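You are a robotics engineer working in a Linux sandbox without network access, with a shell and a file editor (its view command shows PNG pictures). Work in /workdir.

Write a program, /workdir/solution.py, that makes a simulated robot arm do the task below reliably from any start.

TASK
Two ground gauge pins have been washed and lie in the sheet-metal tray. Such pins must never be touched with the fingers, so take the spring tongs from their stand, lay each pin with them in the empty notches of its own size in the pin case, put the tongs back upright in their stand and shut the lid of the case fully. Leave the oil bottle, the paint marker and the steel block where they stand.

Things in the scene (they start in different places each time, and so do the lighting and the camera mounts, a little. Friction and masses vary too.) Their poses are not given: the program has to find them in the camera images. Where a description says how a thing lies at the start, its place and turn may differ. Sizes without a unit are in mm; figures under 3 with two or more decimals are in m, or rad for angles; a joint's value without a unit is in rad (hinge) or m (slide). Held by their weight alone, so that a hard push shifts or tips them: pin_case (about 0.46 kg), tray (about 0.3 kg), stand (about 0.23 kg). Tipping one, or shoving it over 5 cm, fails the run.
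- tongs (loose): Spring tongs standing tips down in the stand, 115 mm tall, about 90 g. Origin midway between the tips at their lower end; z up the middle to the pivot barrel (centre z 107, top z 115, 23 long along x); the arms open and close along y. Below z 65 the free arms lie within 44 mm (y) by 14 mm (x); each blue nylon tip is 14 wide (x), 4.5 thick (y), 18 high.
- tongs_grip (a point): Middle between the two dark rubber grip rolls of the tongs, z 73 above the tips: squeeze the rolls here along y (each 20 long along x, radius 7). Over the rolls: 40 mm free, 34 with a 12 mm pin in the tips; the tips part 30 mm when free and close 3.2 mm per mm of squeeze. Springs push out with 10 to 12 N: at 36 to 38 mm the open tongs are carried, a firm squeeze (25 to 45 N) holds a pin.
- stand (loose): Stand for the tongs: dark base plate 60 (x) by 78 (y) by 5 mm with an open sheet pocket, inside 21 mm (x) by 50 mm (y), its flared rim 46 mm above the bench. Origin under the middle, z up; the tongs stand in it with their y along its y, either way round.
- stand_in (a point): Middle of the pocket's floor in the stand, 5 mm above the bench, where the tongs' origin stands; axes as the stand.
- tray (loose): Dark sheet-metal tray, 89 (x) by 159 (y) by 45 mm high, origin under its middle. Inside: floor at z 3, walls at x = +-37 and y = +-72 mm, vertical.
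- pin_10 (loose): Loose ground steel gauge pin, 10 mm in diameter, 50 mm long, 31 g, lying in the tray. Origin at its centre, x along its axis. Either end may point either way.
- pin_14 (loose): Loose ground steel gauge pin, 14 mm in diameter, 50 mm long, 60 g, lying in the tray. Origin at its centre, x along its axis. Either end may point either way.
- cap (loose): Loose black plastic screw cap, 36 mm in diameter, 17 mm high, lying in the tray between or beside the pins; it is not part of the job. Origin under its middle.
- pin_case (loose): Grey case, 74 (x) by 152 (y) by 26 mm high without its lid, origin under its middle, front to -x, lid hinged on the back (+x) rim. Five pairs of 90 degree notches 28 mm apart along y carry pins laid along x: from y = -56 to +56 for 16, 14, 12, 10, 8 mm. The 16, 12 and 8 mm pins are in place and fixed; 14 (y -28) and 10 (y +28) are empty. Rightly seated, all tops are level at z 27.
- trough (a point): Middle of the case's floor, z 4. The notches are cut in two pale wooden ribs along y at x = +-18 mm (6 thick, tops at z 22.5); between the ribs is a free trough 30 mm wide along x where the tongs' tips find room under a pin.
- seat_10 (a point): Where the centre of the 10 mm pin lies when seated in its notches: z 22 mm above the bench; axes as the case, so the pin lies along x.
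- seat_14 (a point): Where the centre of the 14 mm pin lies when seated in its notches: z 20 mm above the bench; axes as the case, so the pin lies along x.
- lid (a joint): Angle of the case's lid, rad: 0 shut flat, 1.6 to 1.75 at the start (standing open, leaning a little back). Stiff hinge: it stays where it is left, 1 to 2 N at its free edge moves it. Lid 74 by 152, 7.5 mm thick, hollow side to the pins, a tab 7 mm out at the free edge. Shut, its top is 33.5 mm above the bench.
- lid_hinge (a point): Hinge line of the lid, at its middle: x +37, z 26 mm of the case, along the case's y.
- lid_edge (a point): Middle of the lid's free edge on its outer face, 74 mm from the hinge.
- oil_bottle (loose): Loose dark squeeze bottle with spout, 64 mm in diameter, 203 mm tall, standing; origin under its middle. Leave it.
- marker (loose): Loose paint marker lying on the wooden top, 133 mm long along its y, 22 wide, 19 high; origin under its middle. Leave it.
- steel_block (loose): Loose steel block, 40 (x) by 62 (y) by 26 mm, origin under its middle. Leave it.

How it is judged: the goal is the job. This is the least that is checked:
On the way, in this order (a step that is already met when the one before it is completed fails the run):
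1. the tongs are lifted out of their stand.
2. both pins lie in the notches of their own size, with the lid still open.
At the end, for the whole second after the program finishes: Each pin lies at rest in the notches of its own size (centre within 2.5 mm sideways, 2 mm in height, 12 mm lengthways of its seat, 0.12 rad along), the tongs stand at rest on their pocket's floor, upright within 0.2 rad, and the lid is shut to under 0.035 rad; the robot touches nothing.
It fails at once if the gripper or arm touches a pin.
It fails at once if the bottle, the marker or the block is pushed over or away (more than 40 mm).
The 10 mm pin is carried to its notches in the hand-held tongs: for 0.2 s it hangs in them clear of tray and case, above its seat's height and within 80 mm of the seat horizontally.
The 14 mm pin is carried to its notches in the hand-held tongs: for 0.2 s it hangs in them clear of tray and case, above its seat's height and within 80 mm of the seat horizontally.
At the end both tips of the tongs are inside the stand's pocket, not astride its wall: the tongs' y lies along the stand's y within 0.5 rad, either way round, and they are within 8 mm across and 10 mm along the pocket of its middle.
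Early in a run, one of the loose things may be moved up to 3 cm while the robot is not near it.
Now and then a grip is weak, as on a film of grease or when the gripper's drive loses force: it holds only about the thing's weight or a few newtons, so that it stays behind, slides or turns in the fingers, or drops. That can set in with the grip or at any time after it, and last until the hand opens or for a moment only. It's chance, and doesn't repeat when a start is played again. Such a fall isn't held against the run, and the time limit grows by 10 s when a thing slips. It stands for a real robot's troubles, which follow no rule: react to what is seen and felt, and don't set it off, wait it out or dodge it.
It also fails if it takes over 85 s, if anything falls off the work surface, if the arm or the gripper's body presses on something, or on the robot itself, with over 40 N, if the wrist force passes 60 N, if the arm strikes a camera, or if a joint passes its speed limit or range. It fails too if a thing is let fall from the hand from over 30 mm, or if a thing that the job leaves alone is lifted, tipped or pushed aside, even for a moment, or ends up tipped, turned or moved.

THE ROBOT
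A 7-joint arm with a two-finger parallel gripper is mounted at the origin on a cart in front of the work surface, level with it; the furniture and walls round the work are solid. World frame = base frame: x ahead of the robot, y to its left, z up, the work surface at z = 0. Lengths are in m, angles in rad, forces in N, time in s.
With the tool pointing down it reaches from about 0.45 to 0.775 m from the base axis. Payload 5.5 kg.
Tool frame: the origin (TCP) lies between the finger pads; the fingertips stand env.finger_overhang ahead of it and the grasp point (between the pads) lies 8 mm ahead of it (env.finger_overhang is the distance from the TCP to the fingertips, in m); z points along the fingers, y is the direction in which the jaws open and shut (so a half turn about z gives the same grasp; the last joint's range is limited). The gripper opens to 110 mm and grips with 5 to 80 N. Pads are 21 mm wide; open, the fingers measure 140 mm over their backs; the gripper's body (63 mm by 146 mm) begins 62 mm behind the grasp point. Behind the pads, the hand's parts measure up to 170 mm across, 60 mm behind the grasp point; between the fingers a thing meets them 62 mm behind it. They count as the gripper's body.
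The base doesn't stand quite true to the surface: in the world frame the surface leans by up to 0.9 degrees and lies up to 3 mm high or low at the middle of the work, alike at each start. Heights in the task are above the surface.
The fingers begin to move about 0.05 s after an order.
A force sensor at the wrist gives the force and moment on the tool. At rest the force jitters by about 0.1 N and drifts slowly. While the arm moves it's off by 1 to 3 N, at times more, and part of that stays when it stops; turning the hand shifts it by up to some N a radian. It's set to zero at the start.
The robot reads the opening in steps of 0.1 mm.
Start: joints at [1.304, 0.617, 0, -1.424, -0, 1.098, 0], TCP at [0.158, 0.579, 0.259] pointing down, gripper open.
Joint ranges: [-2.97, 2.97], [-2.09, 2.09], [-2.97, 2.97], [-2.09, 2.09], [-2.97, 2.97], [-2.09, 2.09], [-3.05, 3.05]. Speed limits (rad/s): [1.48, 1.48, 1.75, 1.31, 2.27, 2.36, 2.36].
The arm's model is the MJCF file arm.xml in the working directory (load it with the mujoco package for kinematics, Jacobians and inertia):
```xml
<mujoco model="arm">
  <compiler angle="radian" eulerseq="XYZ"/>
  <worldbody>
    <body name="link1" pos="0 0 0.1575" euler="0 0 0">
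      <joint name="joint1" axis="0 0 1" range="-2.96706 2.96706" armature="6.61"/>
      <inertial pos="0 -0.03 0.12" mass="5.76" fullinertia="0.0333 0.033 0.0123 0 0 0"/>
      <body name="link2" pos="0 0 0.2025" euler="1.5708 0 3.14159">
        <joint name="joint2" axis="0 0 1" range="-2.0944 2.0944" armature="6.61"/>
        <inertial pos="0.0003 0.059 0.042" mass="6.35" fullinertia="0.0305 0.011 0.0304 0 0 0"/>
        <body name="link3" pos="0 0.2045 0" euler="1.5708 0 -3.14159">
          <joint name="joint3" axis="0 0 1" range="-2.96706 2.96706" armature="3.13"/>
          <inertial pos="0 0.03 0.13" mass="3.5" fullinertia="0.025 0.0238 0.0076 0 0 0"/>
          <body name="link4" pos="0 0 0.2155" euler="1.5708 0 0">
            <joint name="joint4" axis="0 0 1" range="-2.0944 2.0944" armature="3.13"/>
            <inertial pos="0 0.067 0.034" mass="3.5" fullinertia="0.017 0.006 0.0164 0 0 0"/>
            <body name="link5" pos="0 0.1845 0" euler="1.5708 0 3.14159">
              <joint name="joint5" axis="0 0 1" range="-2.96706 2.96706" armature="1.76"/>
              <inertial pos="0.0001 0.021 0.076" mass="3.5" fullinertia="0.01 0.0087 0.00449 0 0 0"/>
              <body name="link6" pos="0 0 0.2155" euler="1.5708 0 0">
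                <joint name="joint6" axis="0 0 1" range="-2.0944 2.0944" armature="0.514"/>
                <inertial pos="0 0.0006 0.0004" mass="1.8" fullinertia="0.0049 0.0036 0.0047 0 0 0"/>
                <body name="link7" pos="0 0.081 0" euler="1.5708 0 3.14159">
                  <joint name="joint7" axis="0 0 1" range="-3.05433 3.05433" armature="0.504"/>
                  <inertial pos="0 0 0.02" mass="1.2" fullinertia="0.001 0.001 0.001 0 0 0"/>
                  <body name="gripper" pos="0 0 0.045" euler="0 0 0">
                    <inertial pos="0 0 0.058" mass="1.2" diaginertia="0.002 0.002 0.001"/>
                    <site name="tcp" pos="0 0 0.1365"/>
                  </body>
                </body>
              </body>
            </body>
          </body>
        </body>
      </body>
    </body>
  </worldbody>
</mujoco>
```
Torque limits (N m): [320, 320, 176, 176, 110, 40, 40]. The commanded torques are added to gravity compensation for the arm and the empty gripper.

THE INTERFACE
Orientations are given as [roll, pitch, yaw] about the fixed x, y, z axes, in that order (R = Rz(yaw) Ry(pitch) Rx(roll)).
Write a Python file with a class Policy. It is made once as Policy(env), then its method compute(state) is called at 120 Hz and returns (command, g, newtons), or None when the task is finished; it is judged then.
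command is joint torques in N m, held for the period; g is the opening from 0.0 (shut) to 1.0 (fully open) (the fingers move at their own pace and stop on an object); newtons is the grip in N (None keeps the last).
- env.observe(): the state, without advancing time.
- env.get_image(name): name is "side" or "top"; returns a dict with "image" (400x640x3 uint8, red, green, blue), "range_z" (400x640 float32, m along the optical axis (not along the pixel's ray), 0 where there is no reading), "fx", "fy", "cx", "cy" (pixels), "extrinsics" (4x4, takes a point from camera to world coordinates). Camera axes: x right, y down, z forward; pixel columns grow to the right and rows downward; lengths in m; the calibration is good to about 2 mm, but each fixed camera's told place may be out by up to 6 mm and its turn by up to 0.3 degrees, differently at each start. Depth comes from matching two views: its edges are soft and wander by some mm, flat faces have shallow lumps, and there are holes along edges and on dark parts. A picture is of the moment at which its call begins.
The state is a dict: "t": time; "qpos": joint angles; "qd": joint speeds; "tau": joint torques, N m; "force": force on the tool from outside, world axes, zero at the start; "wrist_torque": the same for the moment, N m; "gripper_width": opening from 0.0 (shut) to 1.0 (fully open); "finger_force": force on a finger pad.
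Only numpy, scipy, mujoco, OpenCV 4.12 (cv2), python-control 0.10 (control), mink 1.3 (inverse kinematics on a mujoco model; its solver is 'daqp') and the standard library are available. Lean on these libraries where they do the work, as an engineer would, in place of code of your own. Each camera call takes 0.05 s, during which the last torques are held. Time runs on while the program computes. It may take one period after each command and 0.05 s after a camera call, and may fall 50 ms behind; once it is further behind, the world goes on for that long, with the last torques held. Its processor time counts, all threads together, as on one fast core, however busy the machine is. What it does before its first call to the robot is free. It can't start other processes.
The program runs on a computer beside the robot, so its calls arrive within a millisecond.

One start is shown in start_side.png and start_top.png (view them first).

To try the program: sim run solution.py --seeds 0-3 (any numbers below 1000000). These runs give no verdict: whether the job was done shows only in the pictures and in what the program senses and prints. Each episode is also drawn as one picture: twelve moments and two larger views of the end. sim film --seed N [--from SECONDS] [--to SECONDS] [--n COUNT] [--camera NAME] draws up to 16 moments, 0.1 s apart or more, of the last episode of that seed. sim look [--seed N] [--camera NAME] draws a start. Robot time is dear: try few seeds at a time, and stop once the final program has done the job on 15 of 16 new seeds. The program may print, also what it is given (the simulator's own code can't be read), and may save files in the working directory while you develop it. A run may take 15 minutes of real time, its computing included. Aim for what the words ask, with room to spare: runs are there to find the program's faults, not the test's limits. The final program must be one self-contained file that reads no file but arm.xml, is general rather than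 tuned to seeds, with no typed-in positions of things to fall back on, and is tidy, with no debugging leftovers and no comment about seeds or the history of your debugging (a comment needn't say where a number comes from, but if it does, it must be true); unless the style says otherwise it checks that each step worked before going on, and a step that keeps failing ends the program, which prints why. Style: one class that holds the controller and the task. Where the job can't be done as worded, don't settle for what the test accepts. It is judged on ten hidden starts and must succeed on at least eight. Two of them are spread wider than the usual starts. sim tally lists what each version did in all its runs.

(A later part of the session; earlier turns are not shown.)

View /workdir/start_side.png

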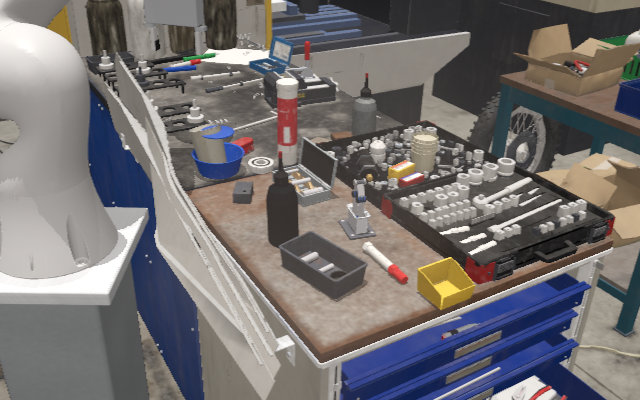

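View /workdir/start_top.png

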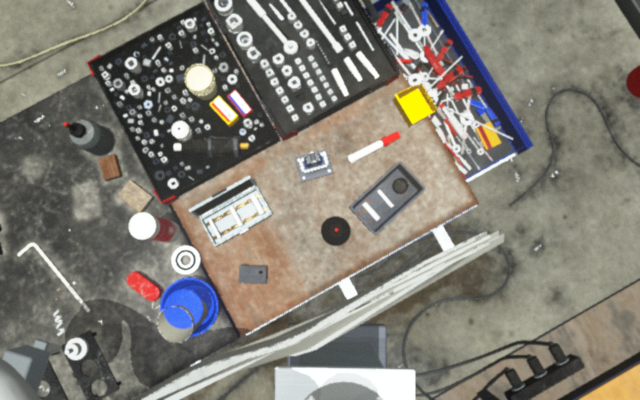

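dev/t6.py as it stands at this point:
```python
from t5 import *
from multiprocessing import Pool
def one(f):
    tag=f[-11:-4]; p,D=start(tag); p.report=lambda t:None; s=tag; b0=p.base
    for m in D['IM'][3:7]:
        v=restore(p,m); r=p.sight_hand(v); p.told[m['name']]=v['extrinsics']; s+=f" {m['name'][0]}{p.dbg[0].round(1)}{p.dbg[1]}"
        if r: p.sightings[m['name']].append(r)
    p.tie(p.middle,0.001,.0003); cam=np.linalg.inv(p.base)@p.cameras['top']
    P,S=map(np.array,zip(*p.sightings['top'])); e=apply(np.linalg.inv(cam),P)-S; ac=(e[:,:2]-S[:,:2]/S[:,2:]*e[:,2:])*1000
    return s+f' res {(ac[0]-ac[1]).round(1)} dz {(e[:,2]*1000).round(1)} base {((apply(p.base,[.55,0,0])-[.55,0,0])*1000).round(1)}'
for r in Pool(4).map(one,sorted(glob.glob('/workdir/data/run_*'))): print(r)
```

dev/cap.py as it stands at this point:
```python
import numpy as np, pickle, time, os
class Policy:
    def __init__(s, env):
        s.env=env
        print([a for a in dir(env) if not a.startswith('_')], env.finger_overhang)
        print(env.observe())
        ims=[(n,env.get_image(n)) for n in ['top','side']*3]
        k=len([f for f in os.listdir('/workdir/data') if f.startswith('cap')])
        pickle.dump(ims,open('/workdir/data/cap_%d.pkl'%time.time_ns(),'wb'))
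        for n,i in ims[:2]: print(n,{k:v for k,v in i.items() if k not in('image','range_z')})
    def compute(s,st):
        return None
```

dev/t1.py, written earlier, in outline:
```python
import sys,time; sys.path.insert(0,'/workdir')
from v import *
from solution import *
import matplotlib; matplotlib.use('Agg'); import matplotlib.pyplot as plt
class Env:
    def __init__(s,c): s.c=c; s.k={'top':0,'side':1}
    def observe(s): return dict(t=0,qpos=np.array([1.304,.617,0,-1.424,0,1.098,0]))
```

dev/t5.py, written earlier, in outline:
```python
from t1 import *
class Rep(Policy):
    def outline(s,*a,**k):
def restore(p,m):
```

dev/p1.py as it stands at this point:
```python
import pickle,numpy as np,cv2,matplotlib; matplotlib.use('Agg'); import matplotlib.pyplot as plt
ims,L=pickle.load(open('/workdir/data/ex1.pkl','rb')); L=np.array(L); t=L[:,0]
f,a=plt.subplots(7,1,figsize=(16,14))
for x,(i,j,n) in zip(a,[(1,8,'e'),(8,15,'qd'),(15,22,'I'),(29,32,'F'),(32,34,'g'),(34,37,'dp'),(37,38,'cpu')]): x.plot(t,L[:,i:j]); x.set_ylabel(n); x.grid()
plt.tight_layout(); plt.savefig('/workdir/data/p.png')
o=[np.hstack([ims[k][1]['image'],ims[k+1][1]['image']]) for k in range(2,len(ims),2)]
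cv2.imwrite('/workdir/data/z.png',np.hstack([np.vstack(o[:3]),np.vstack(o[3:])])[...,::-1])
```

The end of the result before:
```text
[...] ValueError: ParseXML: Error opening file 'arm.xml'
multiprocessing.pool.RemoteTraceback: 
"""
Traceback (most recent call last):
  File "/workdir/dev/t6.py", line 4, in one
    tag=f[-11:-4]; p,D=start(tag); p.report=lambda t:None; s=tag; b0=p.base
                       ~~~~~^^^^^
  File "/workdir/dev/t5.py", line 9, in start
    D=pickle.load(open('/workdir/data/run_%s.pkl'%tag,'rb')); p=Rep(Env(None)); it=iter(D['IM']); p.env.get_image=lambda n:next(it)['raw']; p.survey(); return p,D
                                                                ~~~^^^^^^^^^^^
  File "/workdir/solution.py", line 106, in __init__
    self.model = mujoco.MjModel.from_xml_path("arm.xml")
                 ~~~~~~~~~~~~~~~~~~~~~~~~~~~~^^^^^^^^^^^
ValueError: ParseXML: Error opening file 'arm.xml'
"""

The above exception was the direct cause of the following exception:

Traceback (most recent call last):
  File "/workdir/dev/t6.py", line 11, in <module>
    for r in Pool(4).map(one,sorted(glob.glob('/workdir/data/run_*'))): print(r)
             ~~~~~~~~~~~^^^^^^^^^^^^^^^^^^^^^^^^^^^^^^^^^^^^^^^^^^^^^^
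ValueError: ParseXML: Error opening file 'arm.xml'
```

```bash
cd /workdir; export OMP_NUM_THREADS=1; python dev/t6.py
```

```text
0.38754 t[-1.4 -4. ]0.63 s[-2.1 -0.4]0.3 t[-1.2 -3.9]0.56 s[-2.8 -0.2]0.39 res [0.1 0.1] dz [-0.7  4.5] base [ 7.9  2.8 -1.3]
0.38881 t[ 0.8 -0.4]0.62 s[2.1 2.7]0.3 t[1.3 0.2]0.54 s[1.6 2.3]0.47 res [1.4 0.5] dz [-0.4  5.9] base [ 0.3 -2.2 -1.5]
0.38968 t[-3.7  1. ]0.6 s[-1.2  2.6]0.28 t[-3.7  0.3]0.46 s[-1.3  2.1]0.48 res [-0.9 -0.4] dz [-2.   1.2] base [-1.5  7.1 -1.7]
0.38993 t[0.4 0.2]0.62 s[-1.2 -1.7]0.36 t[0.  0.8]0.48 s[-2.  -1.7]0.47 res [1.2 0.4] dz [2.  1.1] base [ 0.3 -0.4 -1.5]
0.39085 t[0.2 3.7]0.65 s[-0.2 -1.6]0.31 t[0.  3.4]0.48 s[ 0.1 -2.8]0.43 res [-0.9 -0.1] dz [ 0.6 -2.4] base [-7.4 -0.3 -1.5]
0.39344 t[-1.7 -0.1]0.59 s[0.3 1.2]0.39 t[-1.6 -0.1]0.47 s[-0.6  0.7]0.45 res [ 0.3 -0. ] dz [1.5 5.3] base [ 0.4  3.1 -1.4]
0.39452 t[-1.9 -0.3]0.61 s[-2.9  0.3]0.34 t[-1.9  0.7]0.47 s[-3.4 -0.2]0.54 res [0.4 0.8] dz [-1.7  0.9] base [-0.3  4.  -1.7]
0.39771 t[0.7 0.1]0.56 s[ 2.3 -0.4]0.31 t[ 1.1 -0.8]0.49 s[ 2.3 -0.9]0.42 res [ 1.  -0.8] dz [-0.   3.3] base [ 1.  -2.  -1.5]
0.39960 t[-1.2 -2.7]0.61 s[-0.2 -2.2]0.35 t[-0.7 -2.7]0.44 s[ 0.7 -2.2]0.48 res [ 1.5 -0. ] dz [3.6 3.2] base [ 6.   1.6 -1.2]
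0.40255 t[-0.4 -0.4]0.59 s[-0.7 -2.4]0.28 t[-0.9  0.2]0.44 s[-0.9 -3.7]0.41 res [0.2 0.6] dz [2.3 1.6] base [ 0.8  1.3 -1.1]
0.41332 t[-3.3  1.9]0.61 s[2.6 1.9]0.33 t[-3.4  2.1]0.48 s[2.2 1.9]0.44 res [0.1 0.2] dz [ 3.4 -3.9] base [-3.8  7.  -1.3]
0.41369 t[-1.3 -2.2]0.54 s[ 0.1 -1. ]0.32 t[-1. -2.]0.58 s[-0.8 -1.4]0.41 res [-0.8  0.4] dz [ 2.9 -1. ] base [ 3.5  2.1 -1.4]
0.41464 t[-0.1 -0.3]0.61 s[-1.6  0.1]0.28 t[ 0.  -0.9]0.53 s[-2.4 -0.9]0.44 res [-0.1 -0.4] dz [ 0.6 -0.1] base [ 1.1  0.  -1.4]
0.41551 t[-0.6  2.7]0.62 s[-1.2  0.2]0.34 t[-1.1  3.4]0.5 s[-1.   1.1]0.44 res [-0.   0.8] dz [2.9 2. ] base [-5.4  1.9 -1.5]
```

```bash
cd /workdir; sim run dev/cap.py --seeds 100-131 | grep -c ": ran"; cat > dev/t7.py <<'E'
from t1 import *
from multiprocessing import Pool
C=load()
def one(k):
    p=Policy(Env(C[k])); p.survey(); v=p.picture('top'); T=p.things['tray']
    pins=p.find_pins(v,raised(T,.003),.032,.068,2)
    ring=np.array([(np.cos(a),np.sin(a),0) for a in np.arange(0,6.28,.3)]); G=grid(np.arange(-20,21,2),np.arange(-56,57,2),[18])*MM
    m=lambda r:p.sample(v['bright'],p.project(v,apply(T,G[:,None]+ring*r*MM))).mean(1)
    sc=m(21.5)-m(14.5); cap=apply(T,G[sc.argmax()]); s=f'{k} cap {sc.max():.2f} n{len(pins)} '
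    for i,f in enumerate(pins):
        z=max(f,key=lambda z:f[z][1]); P=f[z][0]; tips=apply(P,box(-7,7,-z/2-8.5,z/2+8.5,0,0,2)); o=pins[1-i]; zo=max(o,key=lambda z:o[z][1])
        l=apply(np.linalg.inv(o[zo][0]),tips); d=np.hypot(np.maximum(abs(l[:,0])-.025,0),np.maximum(abs(l[:,1])-zo/2000,0)).min()
        w=apply(np.linalg.inv(T),tips)
        s+=f' | {z} q{f[z][1]:.2f} d{f[14][1]-f[10][1]:+.2f} cap {np.linalg.norm(tips[:,:2]-cap[:2],axis=1).min()*1000-18:4.1f} pin {d*1000:4.1f} wall {(np.array([.037,.072])-abs(w[:,:2])).min()*1000:4.1f}'
    return s
for r in Pool(4).map(one,range(len(C))): print(r)
E
export OMP_NUM_THREADS=1; python dev/t7.py; python dev/dry.py 'range(16,48)' | cut -c1-250; python - <<'E'
import pickle,glob,numpy as np
for f in sorted(glob.glob('/workdir/data/run_*')):
    D=pickle.load(open(f,'rb')); I=D['IM'][4:]; s=''
    for a,b in zip(I,I[1:]):
        for n in a['things']:
            d=np.linalg.norm(a['things'][n][:2,3]-b['things'][n][:2,3])
            if d>.0012: s+=f" {n} {d*1000:.1f}@{a['st']['t']:.0f}"
        d=np.linalg.norm(a['bottle']-b['bottle'])
        if d>.002: s+=f" bottle {d*1000:.1f}@{a['st']['t']:.0f}"
    print(f[-11:],s)
E
```

```text
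32
0 cap 0.49 n2  | 10 q0.48 d-0.12 cap 63.1 pin 15.2 wall  9.0 | 14 q0.44 d+0.04 cap 16.1 pin 21.5 wall 21.5
1 cap 0.56 n2  | 14 q0.42 d+0.08 cap 56.8 pin 23.7 wall  8.5 | 10 q0.40 d-0.07 cap 11.6 pin 24.3 wall 22.6
2 cap 0.56 n2  | 14 q0.39 d+0.03 cap 53.9 pin 24.7 wall 10.8 | 10 q0.39 d-0.10 cap 10.7 pin 23.3 wall 24.5
3 cap 0.38 n2  | 14 q0.43 d+0.07 cap 56.4 pin  7.5 wall  9.9 | 10 q0.42 d-0.09 cap 16.7 pin 16.4 wall 18.6
4 cap 0.41 n2  | 14 q0.39 d+0.07 cap 55.7 pin 25.4 wall 10.5 | 10 q0.38 d-0.08 cap 11.4 pin 24.2 wall 26.9
5 cap 0.58 n2  | 10 q0.44 d-0.07 cap 60.7 pin 22.3 wall  9.8 | 14 q0.38 d+0.03 cap 14.3 pin 16.5 wall 17.6
6 cap 0.61 n2  | 10 q0.44 d-0.08 cap 14.6 pin 62.5 wall 12.4 | 14 q0.41 d+0.05 cap  9.4 pin 68.4 wall 10.7
7 cap 0.61 n2  | 14 q0.39 d+0.02 cap 53.9 pin 25.0 wall 13.0 | 10 q0.40 d-0.12 cap 10.3 pin 25.0 wall 28.9
8 cap 0.44 n2  | 14 q0.47 d+0.06 cap 60.3 pin 20.9 wall  8.3 | 10 q0.48 d-0.11 cap 17.8 pin 23.3 wall 17.3
9 cap 0.56 n2  | 10 q0.46 d-0.08 cap 56.5 pin 24.0 wall 11.1 | 14 q0.42 d+0.08 cap  9.7 pin 17.9 wall 26.4
10 cap 0.61 n2  | 14 q0.48 d+0.07 cap 60.8 pin 18.2 wall  7.8 | 10 q0.42 d-0.11 cap 13.0 pin 18.2 wall 23.0
11 cap 0.40 n2  | 10 q0.52 d-0.09 cap 14.9 pin 24.5 wall 14.9 | 14 q0.51 d+0.11 cap 56.6 pin 12.6 wall 10.4
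12 cap 0.54 n2  | 10 q0.45 d-0.10 cap 48.2 pin  8.3 wall 18.5 | 14 q0.43 d+0.06 cap  7.6 pin  2.5 wall 17.7
13 cap 0.46 n2  | 10 q0.47 d-0.08 cap 60.4 pin 14.6 wall 10.2 | 14 q0.42 d+0.06 cap 12.0 pin 25.8 wall 18.9
14 cap 0.53 n2  | 14 q0.49 d+0.07 cap 57.6 pin 25.5 wall  9.7 | 10 q0.45 d-0.11 cap 15.2 pin 25.2 wall 13.8
15 cap 0.45 n2  | 10 q0.46 d-0.06 cap 70.4 pin 26.5 wall  2.5 | 14 q0.43 d+0.08 cap 12.2 pin 33.0 wall 16.6
16 cap 0.46 n2  | 14 q0.41 d+0.05 cap 60.2 pin 25.7 wall  8.8 | 10 q0.41 d-0.09 cap 14.2 pin 26.8 wall 26.9
17 cap 0.55 n2  | 10 q0.49 d-0.08 cap 61.1 pin 24.5 wall  9.2 | 14 q0.46 d+0.06 cap 12.6 pin 24.9 wall 16.3
18 cap 0.64 n2  | 14 q0.41 d+0.05 cap 10.7 pin 71.4 wall 10.5 | 10 q0.44 d-0.10 cap 16.5 pin 61.3 wall 10.1
19 cap 0.42 n2  | 14 q0.42 d+0.02 cap 12.0 pin 68.3 wall 10.5 | 10 q0.44 d-0.10 cap 14.5 pin 71.0 wall 10.2
20 cap 0.60 n2  | 10 q0.47 d-0.12 cap 62.1 pin 16.4 wall 10.9 | 14 q0.45 d+0.05 cap 13.0 pin 24.8 wall 13.9
21 cap 0.40 n2  | 10 q0.52 d-0.08 cap 56.4 pin 17.5 wall 12.2 | 14 q0.49 d+0.09 cap 10.2 pin 14.3 wall 20.6
22 cap 0.62 n2  | 14 q0.41 d+0.02 cap  9.3 pin 64.4 wall 10.6 | 10 q0.42 d-0.11 cap 16.8 pin 68.4 wall  9.7
23 cap 0.52 n2  | 10 q0.47 d-0.07 cap 57.6 pin 22.5 wall 12.1 | 14 q0.45 d+0.10 cap 12.7 pin 14.3 wall 19.8
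24 cap 0.51 n2  | 14 q0.42 d+0.07 cap 57.0 pin 19.3 wall  9.8 | 10 q0.43 d-0.07 cap 17.6 pin 23.4 wall 15.9
25 cap 0.55 n2  | 10 q0.44 d-0.08 cap 56.8 pin 20.4 wall 11.2 | 14 q0.42 d+0.08 cap  7.5 pin 23.9 wall 20.0
26 cap 0.40 n2  | 14 q0.48 d+0.06 cap 10.3 pin 69.1 wall 10.2 | 10 q0.47 d-0.08 cap 16.4 pin 66.9 wall 10.0
27 cap 0.34 n2  | 10 q0.50 d-0.08 cap 13.7 pin 26.0 wall 14.3 | 14 q0.48 d+0.07 cap 60.9 pin 13.0 wall  8.1
28 cap 0.59 n2  | 14 q0.50 d+0.12 cap 14.5 pin 58.6 wall  8.4 | 10 q0.41 d-0.09 cap 12.9 pin 71.8 wall 11.1
29 cap 0.52 n2  | 14 q0.42 d+0.06 cap 65.3 pin 36.3 wall  2.5 | 10 q0.39 d-0.10 cap 10.5 pin 36.0 wall 29.1
30 cap 0.61 n2  | 10 q0.42 d-0.08 cap 60.6 pin 17.5 wall  9.4 | 14 q0.41 d+0.07 cap 15.1 pin 26.9 wall 13.3
31 cap 0.61 n2  | 14 q0.40 d+0.05 cap 60.3 pin 20.7 wall  7.5 | 10 q0.40 d-0.10 cap 15.1 pin 20.8 wall 17.4
32 cap 0.43 n2  | 10 q0.61 d-0.06 cap 15.6 pin 69.2 wall 13.4 | 14 q0.57 d+0.14 cap 13.0 pin 72.4 wall  6.3
33 cap 0.40 n2  | 14 q0.41 d+0.03 cap 54.9 pin  9.8 wall  9.6 | 10 q0.40 d-0.12 cap 12.4 pin 18.7 wall 10.8
34 cap 0.57 n2  | 10 q0.43 d-0.09 cap 56.3 pin 23.2 wall 11.6 | 14 q0.38 d+0.04 cap 10.6 pin 20.8 wall 29.1
35 cap 0.55 n2  | 14 q0.43 d+0.08 cap 11.6 pin 19.0 wall 15.9 | 10 q0.44 d-0.08 cap 58.3 pin 15.7 wall 11.8
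36 cap 0.59 n2  | 10 q0.43 d-0.09 cap 14.9 pin 23.0 wall 18.9 | 14 q0.41 d+0.06 cap 55.1 pin 20.6 wall 12.0
37 cap 0.36 n2  | 14 q0.38 d+0.04 cap  9.4 pin 27.5 wall 24.6 | 10 q0.37 d-0.08 cap 58.9 pin 26.9 wall 11.8
38 cap 0.37 n2  | 14 q0.38 d+0.02 cap 56.0 pin 26.4 wall  8.0 | 10 q0.40 d-0.09 cap 13.2 pin 26.9 wall 15.7
39 cap 0.38 n2  | 10 q0.55 d-0.10 cap -8.7 pin 23.5 wall 11.9 | 14 q0.52 d+0.08 cap -10.8 pin 21.8 wall 16.5
40 cap 0.59 n2  | 10 q0.47 d-0.10 cap 17.0 pin 56.1 wall  9.8 | 14 q0.43 d+0.06 cap  9.9 pin 70.3 wall 11.6
41 cap 0.40 n2  | 14 q0.43 d+0.05 cap 59.2 pin 10.9 wall  9.8 | 10 q0.42 d-0.09 cap 13.5 pin 26.0 wall 12.5
42 cap 0.62 n2  | 14 q0.47 d+0.11 cap 14.4 pin 73.7 wall  5.3 | 10 q0.45 d-0.06 cap 15.9 pin 70.5 wall 13.1
43 cap 0.50 n2  | 10 q0.41 d-0.07 cap 60.1 pin 25.9 wall  9.9 | 14 q0.40 d+0.05 cap 11.6 pin 21.5 wall 18.5
44 cap 0.44 n2  | 14 q0.45 d+0.10 cap 61.0 pin 23.1 wall  8.5 | 10 q0.42 d-0.05 cap 18.0 pin 24.5 wall 24.0
45 cap 0.58 n2  | 14 q0.56 d+0.08 cap 14.5 pin 61.2 wall  7.8 | 10 q0.50 d-0.11 cap 10.0 pin 66.3 wall 12.6
46 cap 0.60 n2  | 14 q0.56 d+0.13 cap 62.6 pin 19.6 wall  6.7 | 10 q0.50 d-0.11 cap 16.8 pin 24.4 wall 15.1
47 cap 0.56 n2  | 14 q0.48 d+0.04 cap 12.2 pin 68.1 wall  8.8 | 10 q0.51 d-0.12 cap 17.8 pin 64.7 wall 10.9
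16 cpu 10.9 max 0.8 hi 0.10 oh 0.02 |   7.8 stand (0.0, 79) | 12.9 pick 14 (0.0, 15) | 17.4 place (0.0, 38) | 21.3 pick 10 (0.0, 15) | 25.9 place (0.0, 42) | 37.5 lid (0.0, 56) | 43.6 done
17 cpu 8.4 max 0.6 hi 0.14 oh 0.00 |   7.6 stand (0.0, 79) | 13.5 pick 14 (0.0, 15) | 17.9 place (0.0, 38) | 22.6 pick 10 (0.0, 15) | 27.2 place (0.0, 41) | 38.0 lid (0.0, 52) | 44.0 done
18 cpu 11.5 max 0.8 hi 0.07 oh 0.05 |   9.1 stand (0.0, 36) | 14.6 pick 14 (0.0, 15) | 19.4 place (0.0, 38) | 23.3 pick 10 (0.0, 15) | 27.8 place (0.0, 42) | 38.3 lid (0.0, 55) | 44.5 done
19 cpu 9.0 max 0.6 hi 0.09 oh 0.07 |   7.7 stand (0.0, 71) | 12.2 pick 14 (0.0, 15) | 16.5 place (0.0, 38) | 20.5 pick 10 (0.0, 15) | 25.4 place (0.0, 42) | 37.2 lid (0.0, 72) | 43.4 done
20 cpu 9.8 max 0.8 hi 0.15 oh 0.05 |   7.4 stand (0.0, 29) | 11.9 pick 14 (0.0, 15) | 16.2 place (0.0, 38) | 20.8 pick 10 (0.0, 15) | 26.2 place (0.0, 42) | 37.6 lid (0.0, 60) | 43.1 done
21 cpu 9.4 max 0.6 hi 0.11 oh 0.02 |   8.0 stand (0.0, 52) | 12.3 pick 14 (0.0, 15) | 16.8 place (0.0, 38) | 20.7 pick 10 (0.0, 15) | 25.5 place (0.0, 42) | 36.3 lid (0.15, 30) | 41.6 done
22 cpu 10.8 max 0.8 hi 0.16 oh 0.01 |   7.7 stand (0.0, 79) | 12.2 pick 14 (0.0, 15) | 16.5 place (0.0, 38) | 21.0 pick 10 (0.0, 15) | 21.0 SLOW 1.4 | 26.8 place (0.0, 42) | 40.5 lid (0.0, 38) | 45.9 done
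23 cpu 8.2 max 0.6 hi 0.15 oh 0.01 |   3.7 SLOW 1.5 |  8.5 stand (0.0, 71) | 13.8 pick 14 (0.0, 15) | 18.3 place (0.0, 38) | 22.7 pick 10 (0.0, 15) | 27.7 place (0.0, 42) | 40.2 lid (0.0, 46) | 45.5 done
24 cpu 11.3 max 0.9 hi 0.15 oh 0.06 |   3.5 SLOW 1.5 |  8.4 stand (0.0, 79) | 13.9 pick 14 (0.0, 15) | 18.3 place (0.0, 27) | 22.7 pick 10 (0.0, 15) | 27.7 place (0.0, 42) | 38.6 lid (0.0, 39) | 43.9 done
25 cpu 11.1 max 0.8 hi 0.15 oh 0.00 |   3.5 SLOW 1.6 |  8.1 stand (0.0, 79) | 13.2 pick 14 (0.0, 15) | 17.6 place (0.0, 38) | 22.0 pick 10 (0.0, 15) | 27.0 place (0.0, 42) | 39.1 lid (0.0, 64) | 44.5 done
26 cpu 10.2 max 0.8 hi 0.25 oh 0.02 |   7.3 stand (0.0, 79) | 11.8 pick 14 (0.12, 14) | 16.5 place (0.18, 24) | 20.8 pick 10 (0.0, 15) | 26.1 place (0.0, 42) | 39.5 lid (0.0, 56) | 44.9 done
27 cpu 9.3 max 0.7 hi 0.09 oh 0.02 |   7.4 stand (0.0, 79) | 12.6 pick 14 (0.0, 15) | 17.0 place (0.0, 38) | 20.9 pick 10 (0.0, 15) | 25.5 place (0.0, 42) | 36.7 lid (0.0, 57) | 43.0 done
28 cpu 9.4 max 0.6 hi 0.16 oh 0.02 |   6.4 stand (0.0, 29) | 12.4 pick 14 (0.11, 14) | 16.9 place (0.01, 38) | 21.2 pick 10 (0.0, 15) | 26.3 place (0.0, 42) | 38.4 lid (0.0, 68) | 43.8 done
29 cpu 10.4 max 0.6 hi 0.09 oh 0.16 |   7.3 stand (0.0, 79) | 11.8 pick 14 (0.0, 15) | 16.3 place (0.0, 38) | 20.1 pick 10 (0.0, 15) | 24.7 place (0.0, 42) | 35.5 lid (0.0, 60) | 41.4 done
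30 cpu 9.3 max 0.6 hi 0.09 oh 0.02 |   8.0 stand (0.15, 76) | 13.7 pick 14 (0.0, 13) | 18.1 place (0.0, 32) | 21.9 pick 10 (0.0, 13) | 26.6 place (0.0, 36) | 38.1 lid (0.0, 60) | 43.6 done
31 cpu 10.1 max 0.6 hi 0.09 oh 0.09 |   8.6 stand (0.0, 79) | 13.9 pick 14 (0.0, 15) | 18.4 place (0.0, 38) | 22.5 pick 10 (0.0, 15) | 27.1 place (0.0, 42) | 38.5 lid (0.0, 59) | 44.9 done
32 cpu 10.7 max 0.9 hi 0.15 oh 0.03 |   4.3 SLOW 1.4 |  8.4 stand (0.0, 23) | 14.6 pick 14 (0.0, 15) | 20.1 place (0.0, 38) | 24.2 pick 10 (0.0, 15) | 28.7 place (0.0, 42) | 39.1 lid (0.0, 27) | 44.9 done
33 cpu 11.3 max 0.9 hi 0.15 oh 0.02 |   7.7 stand (0.0, 79) | 13.1 pick 14 (0.0, 14) | 18.1 place (0.0, 38) | 22.9 pick 10 (0.0, 15) | 28.5 place (0.0, 42) | 39.4 lid (0.0, 28) | 44.8 done
34 cpu 10.7 max 0.8 hi 0.16 oh 0.04 |   7.8 stand (0.0, 55) | 13.3 pick 14 (0.0, 15) | 17.9 place (0.0, 38) | 21.6 pick 10 (0.0, 15) | 26.0 place (0.0, 42) | 36.0 lid (0.0, 40) | 42.1 done
35 cpu 5.2 max 0.5 hi 0.00 oh 0.00 |   4.5 the hand has no room where it is needed; trying again |  4.7 the hand has no room where it is needed; trying again | yield from self.level()
  File "/workdir/solution.py", line 751, in level
    hand, over = self.choose(options, self.hand_points(OPEN, fingers=False))
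                 ~~~~~~~~~~~^^^^^^^^^^^^^^^^^^^^^^^^^^^^^^^^^^^^^^^^^^^^^^^^
  File "/workdir/solution.py", line 357, in choose
    raise RuntimeError("the hand has no room where it is needed")
RuntimeError: the hand has no room where it is needed

36 cpu 9.2 max 0.6 hi 0.09 oh 0.00 |   7.6 stand (0.0, 79) | 13.0 pick 14 (0.0, 15) | 17.6 place (0.0, 38) | 21.3 pick 10 (0.0, 15) | 25.9 place (0.0, 42) | 37.4 lid (0.0, 58) | 43.7 done
37 cpu 9.4 max 0.6 hi 0.16 oh 0.10 |   7.5 stand (0.0, 79) | 13.0 pick 14 (0.0, 15) | 17.6 place (0.0, 38) | 21.4 pick 10 (0.0, 15) | 26.1 place (0.0, 42) | 37.6 lid (0.0, 61) | 42.7 done
38 cpu 10.4 max 0.8 hi 0.15 oh 0.04 |   7.9 stand (0.0, 79) | 15.0 pick 14 (0.0, 15) | 20.6 place (0.0, 38) | 25.0 pick 10 (0.0, 15) | 30.3 place (0.0, 42) | 41.5 lid (0.15, 29) | 47.7 done
39 cpu 11.1 max 0.8 hi 0.16 oh 0.00 |   8.1 stand (0.0, 17) | 13.5 pick 14 (0.0, 15) | 18.0 place (0.0, 38) | 22.3 pick 10 (0.0, 15) | 27.4 place (0.0, 42) | 39.4 lid (0.0, 73) | 45.0 done
40 cpu 9.1 max 0.8 hi 0.15 oh 0.01 |   7.8 stand (0.0, 29) | 12.2 pick 14 (0.0, 15) | 17.5 place (0.0, 38) | 21.3 pick 10 (0.0, 15) | 25.9 place (0.0, 42) | 36.6 lid (0.0, 26) | 42.0 done
41 cpu 10.1 max 0.7 hi 0.09 oh 0.00 |   7.1 stand (0.0, 28) | 12.3 pick 14 (0.0, 15) | 17.1 place (0.0, 38) | 20.7 pick 10 (0.0, 15) | 25.3 place (0.0, 42) | 35.6 lid (0.0, 38) | 40.9 done
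42 cpu 9.4 max 0.8 hi 0.08 oh 0.00 |   8.0 stand (0.0, 72) | 13.4 pick 14 (0.0, 15) | 17.7 place (0.0, 38) | 21.4 pick 10 (0.0, 15) | 26.1 place (0.0, 42) | 37.8 lid (0.0, 73) | 44.0 done
43 cpu 10.3 max 0.8 hi 0.15 oh 0.09 |   3.8 SLOW 1.5 |  8.4 stand (0.0, 79) | 12.9 pick 14 (0.0, 15) | 18.9 place (0.0, 38) | 24.3 pick 10 (0.0, 15) | 29.1 place (0.0, 15) | 40.3 lid (0.0, 27) | 45.9 done
44 cpu 11.4 max 0.7 hi 0.15 oh 0.06 |   3.8 SLOW 2.2 |  9.6 stand (0.0, 79) | 15.3 pick 14 (0.0, 15) | 19.8 place (0.0, 28) | 24.2 pick 10 (0.0, 15) | 29.2 place (0.0, 42) | 41.0 lid (0.08, 42) | 47.4 done
45 cpu 10.6 max 0.7 hi 0.10 oh 0.00 |   8.1 stand (0.0, 43) | 13.9 pick 14 (0.0, 15) | 18.3 place (0.0, 38) | 22.1 pick 10 (0.0, 15) | 27.0 place (0.0, 42) | 38.4 lid (0.0, 54) | 43.8 done
46 cpu 9.4 max 0.6 hi 0.10 oh 0.12 |   7.6 stand (0.0, 34) | 12.9 pick 14 (0.0, 15) | 17.5 place (0.0, 38) | 21.7 pick 10 (0.0, 15) | 26.4 place (0.0, 42) | 38.3 lid (0.0, 56) | 44.5 done
47 cpu 10.9 max 0.8 hi 0.19 oh 0.01 |   7.4 stand (0.0, 79) | 12.6 pick 14 (0.0, 15) | 17.1 place (0.0, 21) | 21.5 pick 10 (0.0, 15) | 27.2 place (0.0, 42) | 39.9 lid (0.0, 35) | 45.4 done
0.38754.pkl  case 20.4@5
0.38881.pkl  case 15.7@5
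0.38968.pkl  case 22.0@5
0.38993.pkl 
0.39085.pkl  case 27.2@6
0.39344.pkl  case 25.1@6
0.39452.pkl  case 16.0@5 tray 17.7@16
0.39771.pkl  case 23.8@4 bottle 3.4@10 bottle 3.3@15
0.39960.pkl  case 17.9@5
0.40255.pkl  case 21.0@5
0.41332.pkl  case 25.2@5 bottle 3.2@33 bottle 3.2@39
0.41369.pkl  case 27.8@5 bottle 20.4@21 bottle 20.6@25
0.41464.pkl 
0.41551.pkl  case 19.8@4
```

```bash
cd /workdir; cat > dev/t8.py <<'E'
from t5 import *
f,A=plt.subplots(3,4,figsize=(22,14)); A=A.ravel()
def show(a,p,m,nxt):
    v=restore(p,m); a.imshow(v['image']); a.set_xlim(160,480); a.set_ylim(330,90); a.set_title(str(m['st']['t']))
    for n,T in nxt['things'].items(): a.plot(*p.project(v,apply(T,box(*PLANS[n][1][:4],20,20))).T,'r+')
    a.plot(*p.project(v,np.r_[nxt['bottle'],.2]),'gx')
k=0
for tag,ts in (('0.38754',(0,4.5)),('0.39452',(10,16.5,25)),('0.41369',(20.5,24.5))):
    p,D=start(tag); I=D['IM']
    for t in ts:
        j=min((j for j in range(len(I)-1) if I[j]['name']=='top'),key=lambda j:abs(I[j]['st']['t']-t)+(j<2)); 
        if t==4.5: j=7
        show(A[k],p,I[j],I[j+1]); k+=1
C=load()
for c in (35,39):
    p=Policy(Env(C[c])); p.survey(); v=p.picture('top'); print(p.wood_warmth); a=A[k]; k+=1; a.imshow(v['image']); a.set_xlim(160,480); a.set_ylim(330,90)
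    for n,T in p.things.items(): a.plot(*p.project(v,apply(T,box(*PLANS[n][1][:4],20,20))).T,'r+')
    if c==35: ch=p.chart(v); A[k].imshow(ch[::-1,::-1,0],vmin=-.01,vmax=.03); A[k+1].imshow(ch[::-1,::-1,1]); k+=2
plt.tight_layout(pad=.2); plt.savefig('/workdir/data/p.png',dpi=90)
E
python dev/t8.py
```

View /workdir/data/p.png

```text
0.141561821103096
0.10532693564891815
```

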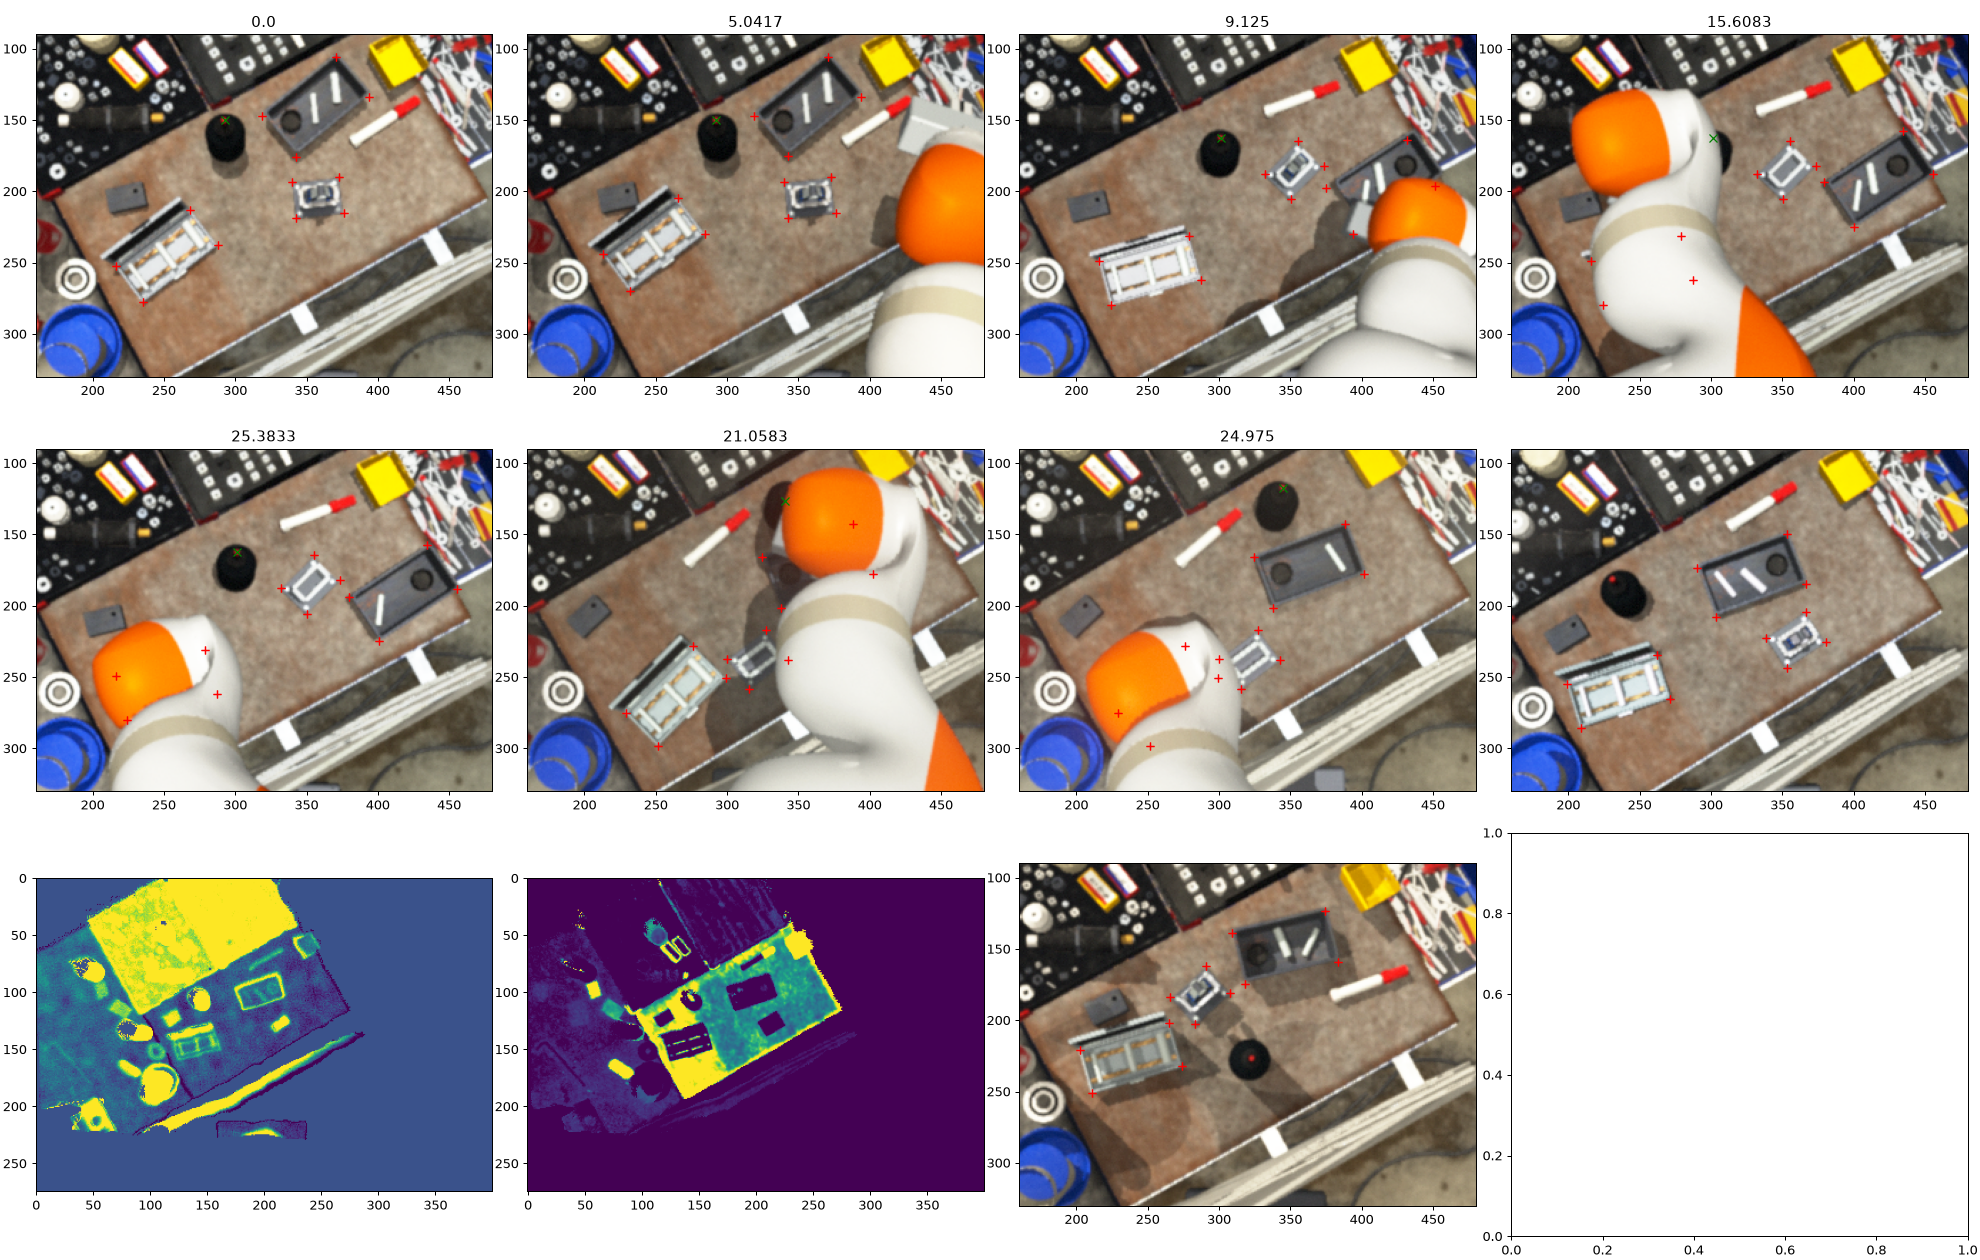

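```bash
cd /workdir; cat > dev/t9.py <<'E'
from t1 import *
for k,c in enumerate(load()):
    p=Policy(Env(c)); v=p.picture('top'); cl=p.cloud(v); reach=np.linalg.norm(cl[...,:2],axis=-1)
    white=v['colour'].min(-1); g=np.median(v['warm'][(white>np.percentile(white,90))&(white<235)])
    low=(abs(cl[...,2])<.02)&(abs(reach-.6)<.22); w=low&(v['warm']>g+.045); w=cv2.erode(w.astype('u1'),np.ones((5,5)))
    _,l,st,_=cv2.connectedComponentsWithStats(w); w=l==1+st[1:,4].argmax()
    print(k,f"grey {g:.3f} wood {np.median(v['warm'][w])-g:.3f} p5 {np.percentile(v['warm'][w],5)-g:.3f} n {w.sum()}",end=' | ' if k%2==0 else '\n')
E
python dev/t9.py; sed -n 1,135p solution.py
```

```text
0 grey 0.041 wood 0.081 p5 0.061 n 20827 | 1 grey 0.028 wood 0.071 p5 0.052 n 19664
2 grey 0.024 wood 0.075 p5 0.052 n 18130 | 3 grey 0.024 wood 0.085 p5 0.061 n 20826
4 grey 0.003 wood 0.084 p5 0.063 n 20147 | 5 grey 0.002 wood 0.116 p5 0.090 n 20683
6 grey -0.003 wood 0.109 p5 0.083 n 21679 | 7 grey 0.006 wood 0.093 p5 0.070 n 22228
8 grey 0.030 wood 0.081 p5 0.059 n 20433 | 9 grey 0.003 wood 0.129 p5 0.105 n 20910
10 grey 0.007 wood 0.093 p5 0.074 n 20733 | 11 grey 0.030 wood 0.072 p5 0.052 n 17390
12 grey 0.008 wood 0.089 p5 0.064 n 20713 | 13 grey 0.020 wood 0.069 p5 0.052 n 19402
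14 grey 0.031 wood 0.076 p5 0.056 n 20638 | 15 grey 0.003 wood 0.100 p5 0.076 n 21226
16 grey 0.024 wood 0.064 p5 0.051 n 10803 | 17 grey 0.015 wood 0.091 p5 0.063 n 20193
18 grey 0.006 wood 0.090 p5 0.060 n 21093 | 19 grey 0.020 wood 0.095 p5 0.075 n 20631
20 grey 0.023 wood 0.074 p5 0.052 n 18972 | 21 grey 0.024 wood 0.070 p5 0.052 n 18089
22 grey 0.007 wood 0.086 p5 0.066 n 21318 | 23 grey -0.002 wood 0.101 p5 0.078 n 21174
24 grey 0.018 wood 0.075 p5 0.053 n 20201 | 25 grey 0.016 wood 0.074 p5 0.055 n 20179
26 grey 0.039 wood 0.073 p5 0.052 n 14653 | 27 grey 0.036 wood 0.078 p5 0.057 n 21667
28 grey 0.022 wood 0.083 p5 0.060 n 21600 | 29 grey 0.006 wood 0.078 p5 0.059 n 21083
30 grey -0.000 wood 0.105 p5 0.084 n 20377 | 31 grey -0.005 wood 0.095 p5 0.073 n 21111
32 grey 0.024 wood 0.076 p5 0.054 n 19390 | 33 grey 0.004 wood 0.106 p5 0.081 n 21800
34 grey 0.006 wood 0.097 p5 0.068 n 20402 | 35 grey 0.011 wood 0.070 p5 0.052 n 19243
36 grey -0.001 wood 0.092 p5 0.069 n 20077 | 37 grey 0.019 wood 0.074 p5 0.052 n 14852
38 grey 0.023 wood 0.081 p5 0.057 n 20625 | 39 grey 0.039 wood 0.072 p5 0.052 n 17893
40 grey 0.026 wood 0.083 p5 0.059 n 20115 | 41 grey 0.016 wood 0.102 p5 0.081 n 20546
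42 grey 0.015 wood 0.087 p5 0.065 n 20778 | 43 grey 0.020 wood 0.080 p5 0.054 n 16419
44 grey 0.015 wood 0.078 p5 0.053 n 18011 | 45 grey 0.021 wood 0.085 p5 0.063 n 20992
46 grey 0.007 wood 0.077 p5 0.055 n 20138 | 47 grey 0.013 wood 0.096 p5 0.073 n 20632
"""Lay two gauge pins in their case with spring tongs, put the tongs back and shut the lid.

Poses are 4x4 matrices in the bench frame (z = 0 on the wooden top), in metres. The hand frame has its
origin at the grasp point, z towards the wrist and y across the jaws. Steps that take time are
generators that yield once per control period.
"""
import itertools

import cv2
import mink
import mujoco
import numpy as np
from scipy.interpolate import CubicSpline
from scipy.optimize import least_squares
from scipy.spatial.transform import Rotation

MM = 1e-3
DT = 1 / 120
SPEED_LIMITS = np.array([1.48, 1.48, 1.75, 1.31, 2.27, 2.36, 2.36])
BANDWIDTH = 24.0                # of the joint servo, rad/s
STROKE = 110 * MM
SENSED_MASS = 2.5               # beyond the wrist's force sensor, kg
TRIES = 3

ROLL_HEIGHT = 73 * MM           # grip rolls above the tongs' tips
ROLL_DEPTH = 3 * MM             # grip rolls behind the grasp point
TIP_THICKNESS = 4.5 * MM
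OPEN = 56 * MM                  # between the jaws as they pass over the tongs
CARRY_GAP = 20 * MM             # between the tips of the empty tongs
GRIP_FORCE = 40.0
SQUEEZE_GIVE = 1.8 * MM         # by which rolls, pads and tips yield to that force
PICK_PITCHES = (0, 0.12, -0.12, 0.24, -0.24)    # leans of the tongs along a pin
POCKET_FLOOR = 5 * MM
TRAY_FLOOR = 3 * MM
SEATS = {10: (0, 28 * MM, 22 * MM), 14: (0, -28 * MM, 20 * MM)}
HINGE = np.array([37, 0, 26]) * MM
LID_THICKNESS = 7.5 * MM
BOTTLE_PROFILE = np.array([[0, 32], [125, 32], [140, 18], [158, 16], [170, 9], [205, 5]]) * MM  # height, radius

CELL = 4 * MM                   # of the bench map
MAP_CORNER = np.array([-0.1, -0.8])
MAP_SHAPE = (275, 400)
# Plans for finding things in the map: rectangles (x0, x1, y0, y1, height, is wood), later ones on top.
PLANS = {
    "case": [(-49, 37, -84, 84, 0, 1), (-37, 37, -76, 76, 18, 0), (37, 54, -76, 76, 80, 0)],
    "tray": [(-54, 54, -89, 89, 0, 1), (-44, 44, -79, 79, 32, 0), (-34, 34, -69, 69, 7, 0)],
    "stand": [(-42, 42, -51, 51, 0, 1), (-30, 30, -39, 39, 8, 0), (-16, 16, -30, 30, 45, 0),
              (-10, 10, -18, 18, 75, 0)],
}


def pose(xyz=(0, 0, 0), yaw=0.0, roll=0.0, pitch=0.0):
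    """Pose turned by yaw, then by roll about its own x, then by pitch about its own y."""
    out = np.eye(4)
    out[:3, :3] = Rotation.from_euler("ZXY", [yaw, roll, pitch]).as_matrix()
    out[:3, 3] = xyz
    return out


def apply(transform, points):
    return np.asarray(points) @ transform[:3, :3].T + transform[:3, 3]


def heading(transform):
    return np.arctan2(transform[1, 0], transform[0, 0])


def raised(transform, height):
    return pose((0, 0, height)) @ transform


def grid(*axes):
    return np.array(np.meshgrid(*axes, indexing="ij")).reshape(len(axes), -1).T


def box(x0, x1, y0, y1, z0, z1, spacing=np.inf):
    """Points on a box given in mm: its corners, or its whole surface at the given spacing."""
    limits = np.array([[x0, x1], [y0, y1], [z0, z1]], float)
    points = grid(*(np.linspace(a, b, 2 + int(abs(b - a) / spacing)) for a, b in limits))
    return points[(points[:, :, None] == limits).any((1, 2))] * MM


def ease(u):
    u = np.clip(u, 0, 1)
    return u ** 3 * (10 - 15 * u + 6 * u * u)


def roll_width(gap):
    """Width over the tongs' rolls at a given gap between their tips."""
    return 40 * MM - (30 * MM - gap) / 3.2


def maximise(score, spans, levels=4, count=9):
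    """Coarse-to-fine grid search round zero; score takes one row of parameters per trial."""
    best, steps = np.zeros(len(spans)), grid(*(np.linspace(-s, s, count) for s in spans))
    for level in range(levels):
        trials = best + steps / 3 ** level
        scores = score(trials)
        best = trials[scores.argmax()]
    return best, scores.max()


class Policy:
    def __init__(self, env):
        cv2.setNumThreads(1)
        self.model = mujoco.MjModel.from_xml_path("arm.xml")
        self.model.jnt_range[5, 0] = 0.12       # keeps the wrist off its singularity
        self.data = mujoco.MjData(self.model)
        self.ik = mink.Configuration(self.model)
        self.ik_tool = mink.FrameTask("tcp", "site", 1.0, 0.3)
        self.ik_elbow = mink.PostureTask(self.model, [0, 0, 1.0, 0, 0, 0, 0])
        self.ik_elbow.set_target(np.zeros(7))
        self.ik_limits = [mink.ConfigurationLimit(self.model, min_distance_from_limits=0.018)]
        self.tcp_in_hand = pose((0, 0, 8 * MM), pitch=np.pi)

        self.env = env
        self.state = env.observe()
        self.fingertip = env.finger_overhang - 8 * MM
        self.q_ref, self.v_ref, self.a_ref = self.state["qpos"].copy(), np.zeros(7), np.zeros(7)
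        self.integral = np.zeros(7)
        self.coasting = True
        self.opening, self.grip = STROKE, GRIP_FORCE
        self.force, self.acceleration = np.zeros(3), np.zeros(3)

        self.base = np.eye(4)       # the robot's base in the bench frame
        self.cameras, self.told = {}, {}    # their poses in the bench frame, and as told in the base frame
        self.sightings = {"top": [], "side": []}
        self.levelled = False       # whether the bench's height has been felt yet
        self.things = {}
        self.bottle = None
        self.tongs = None           # their pose in the hand while they are held
        self.pin = None             # size and pose in the tongs of a pin that they hold
        self.grip_suspect = False
        self.task = self.run()
```

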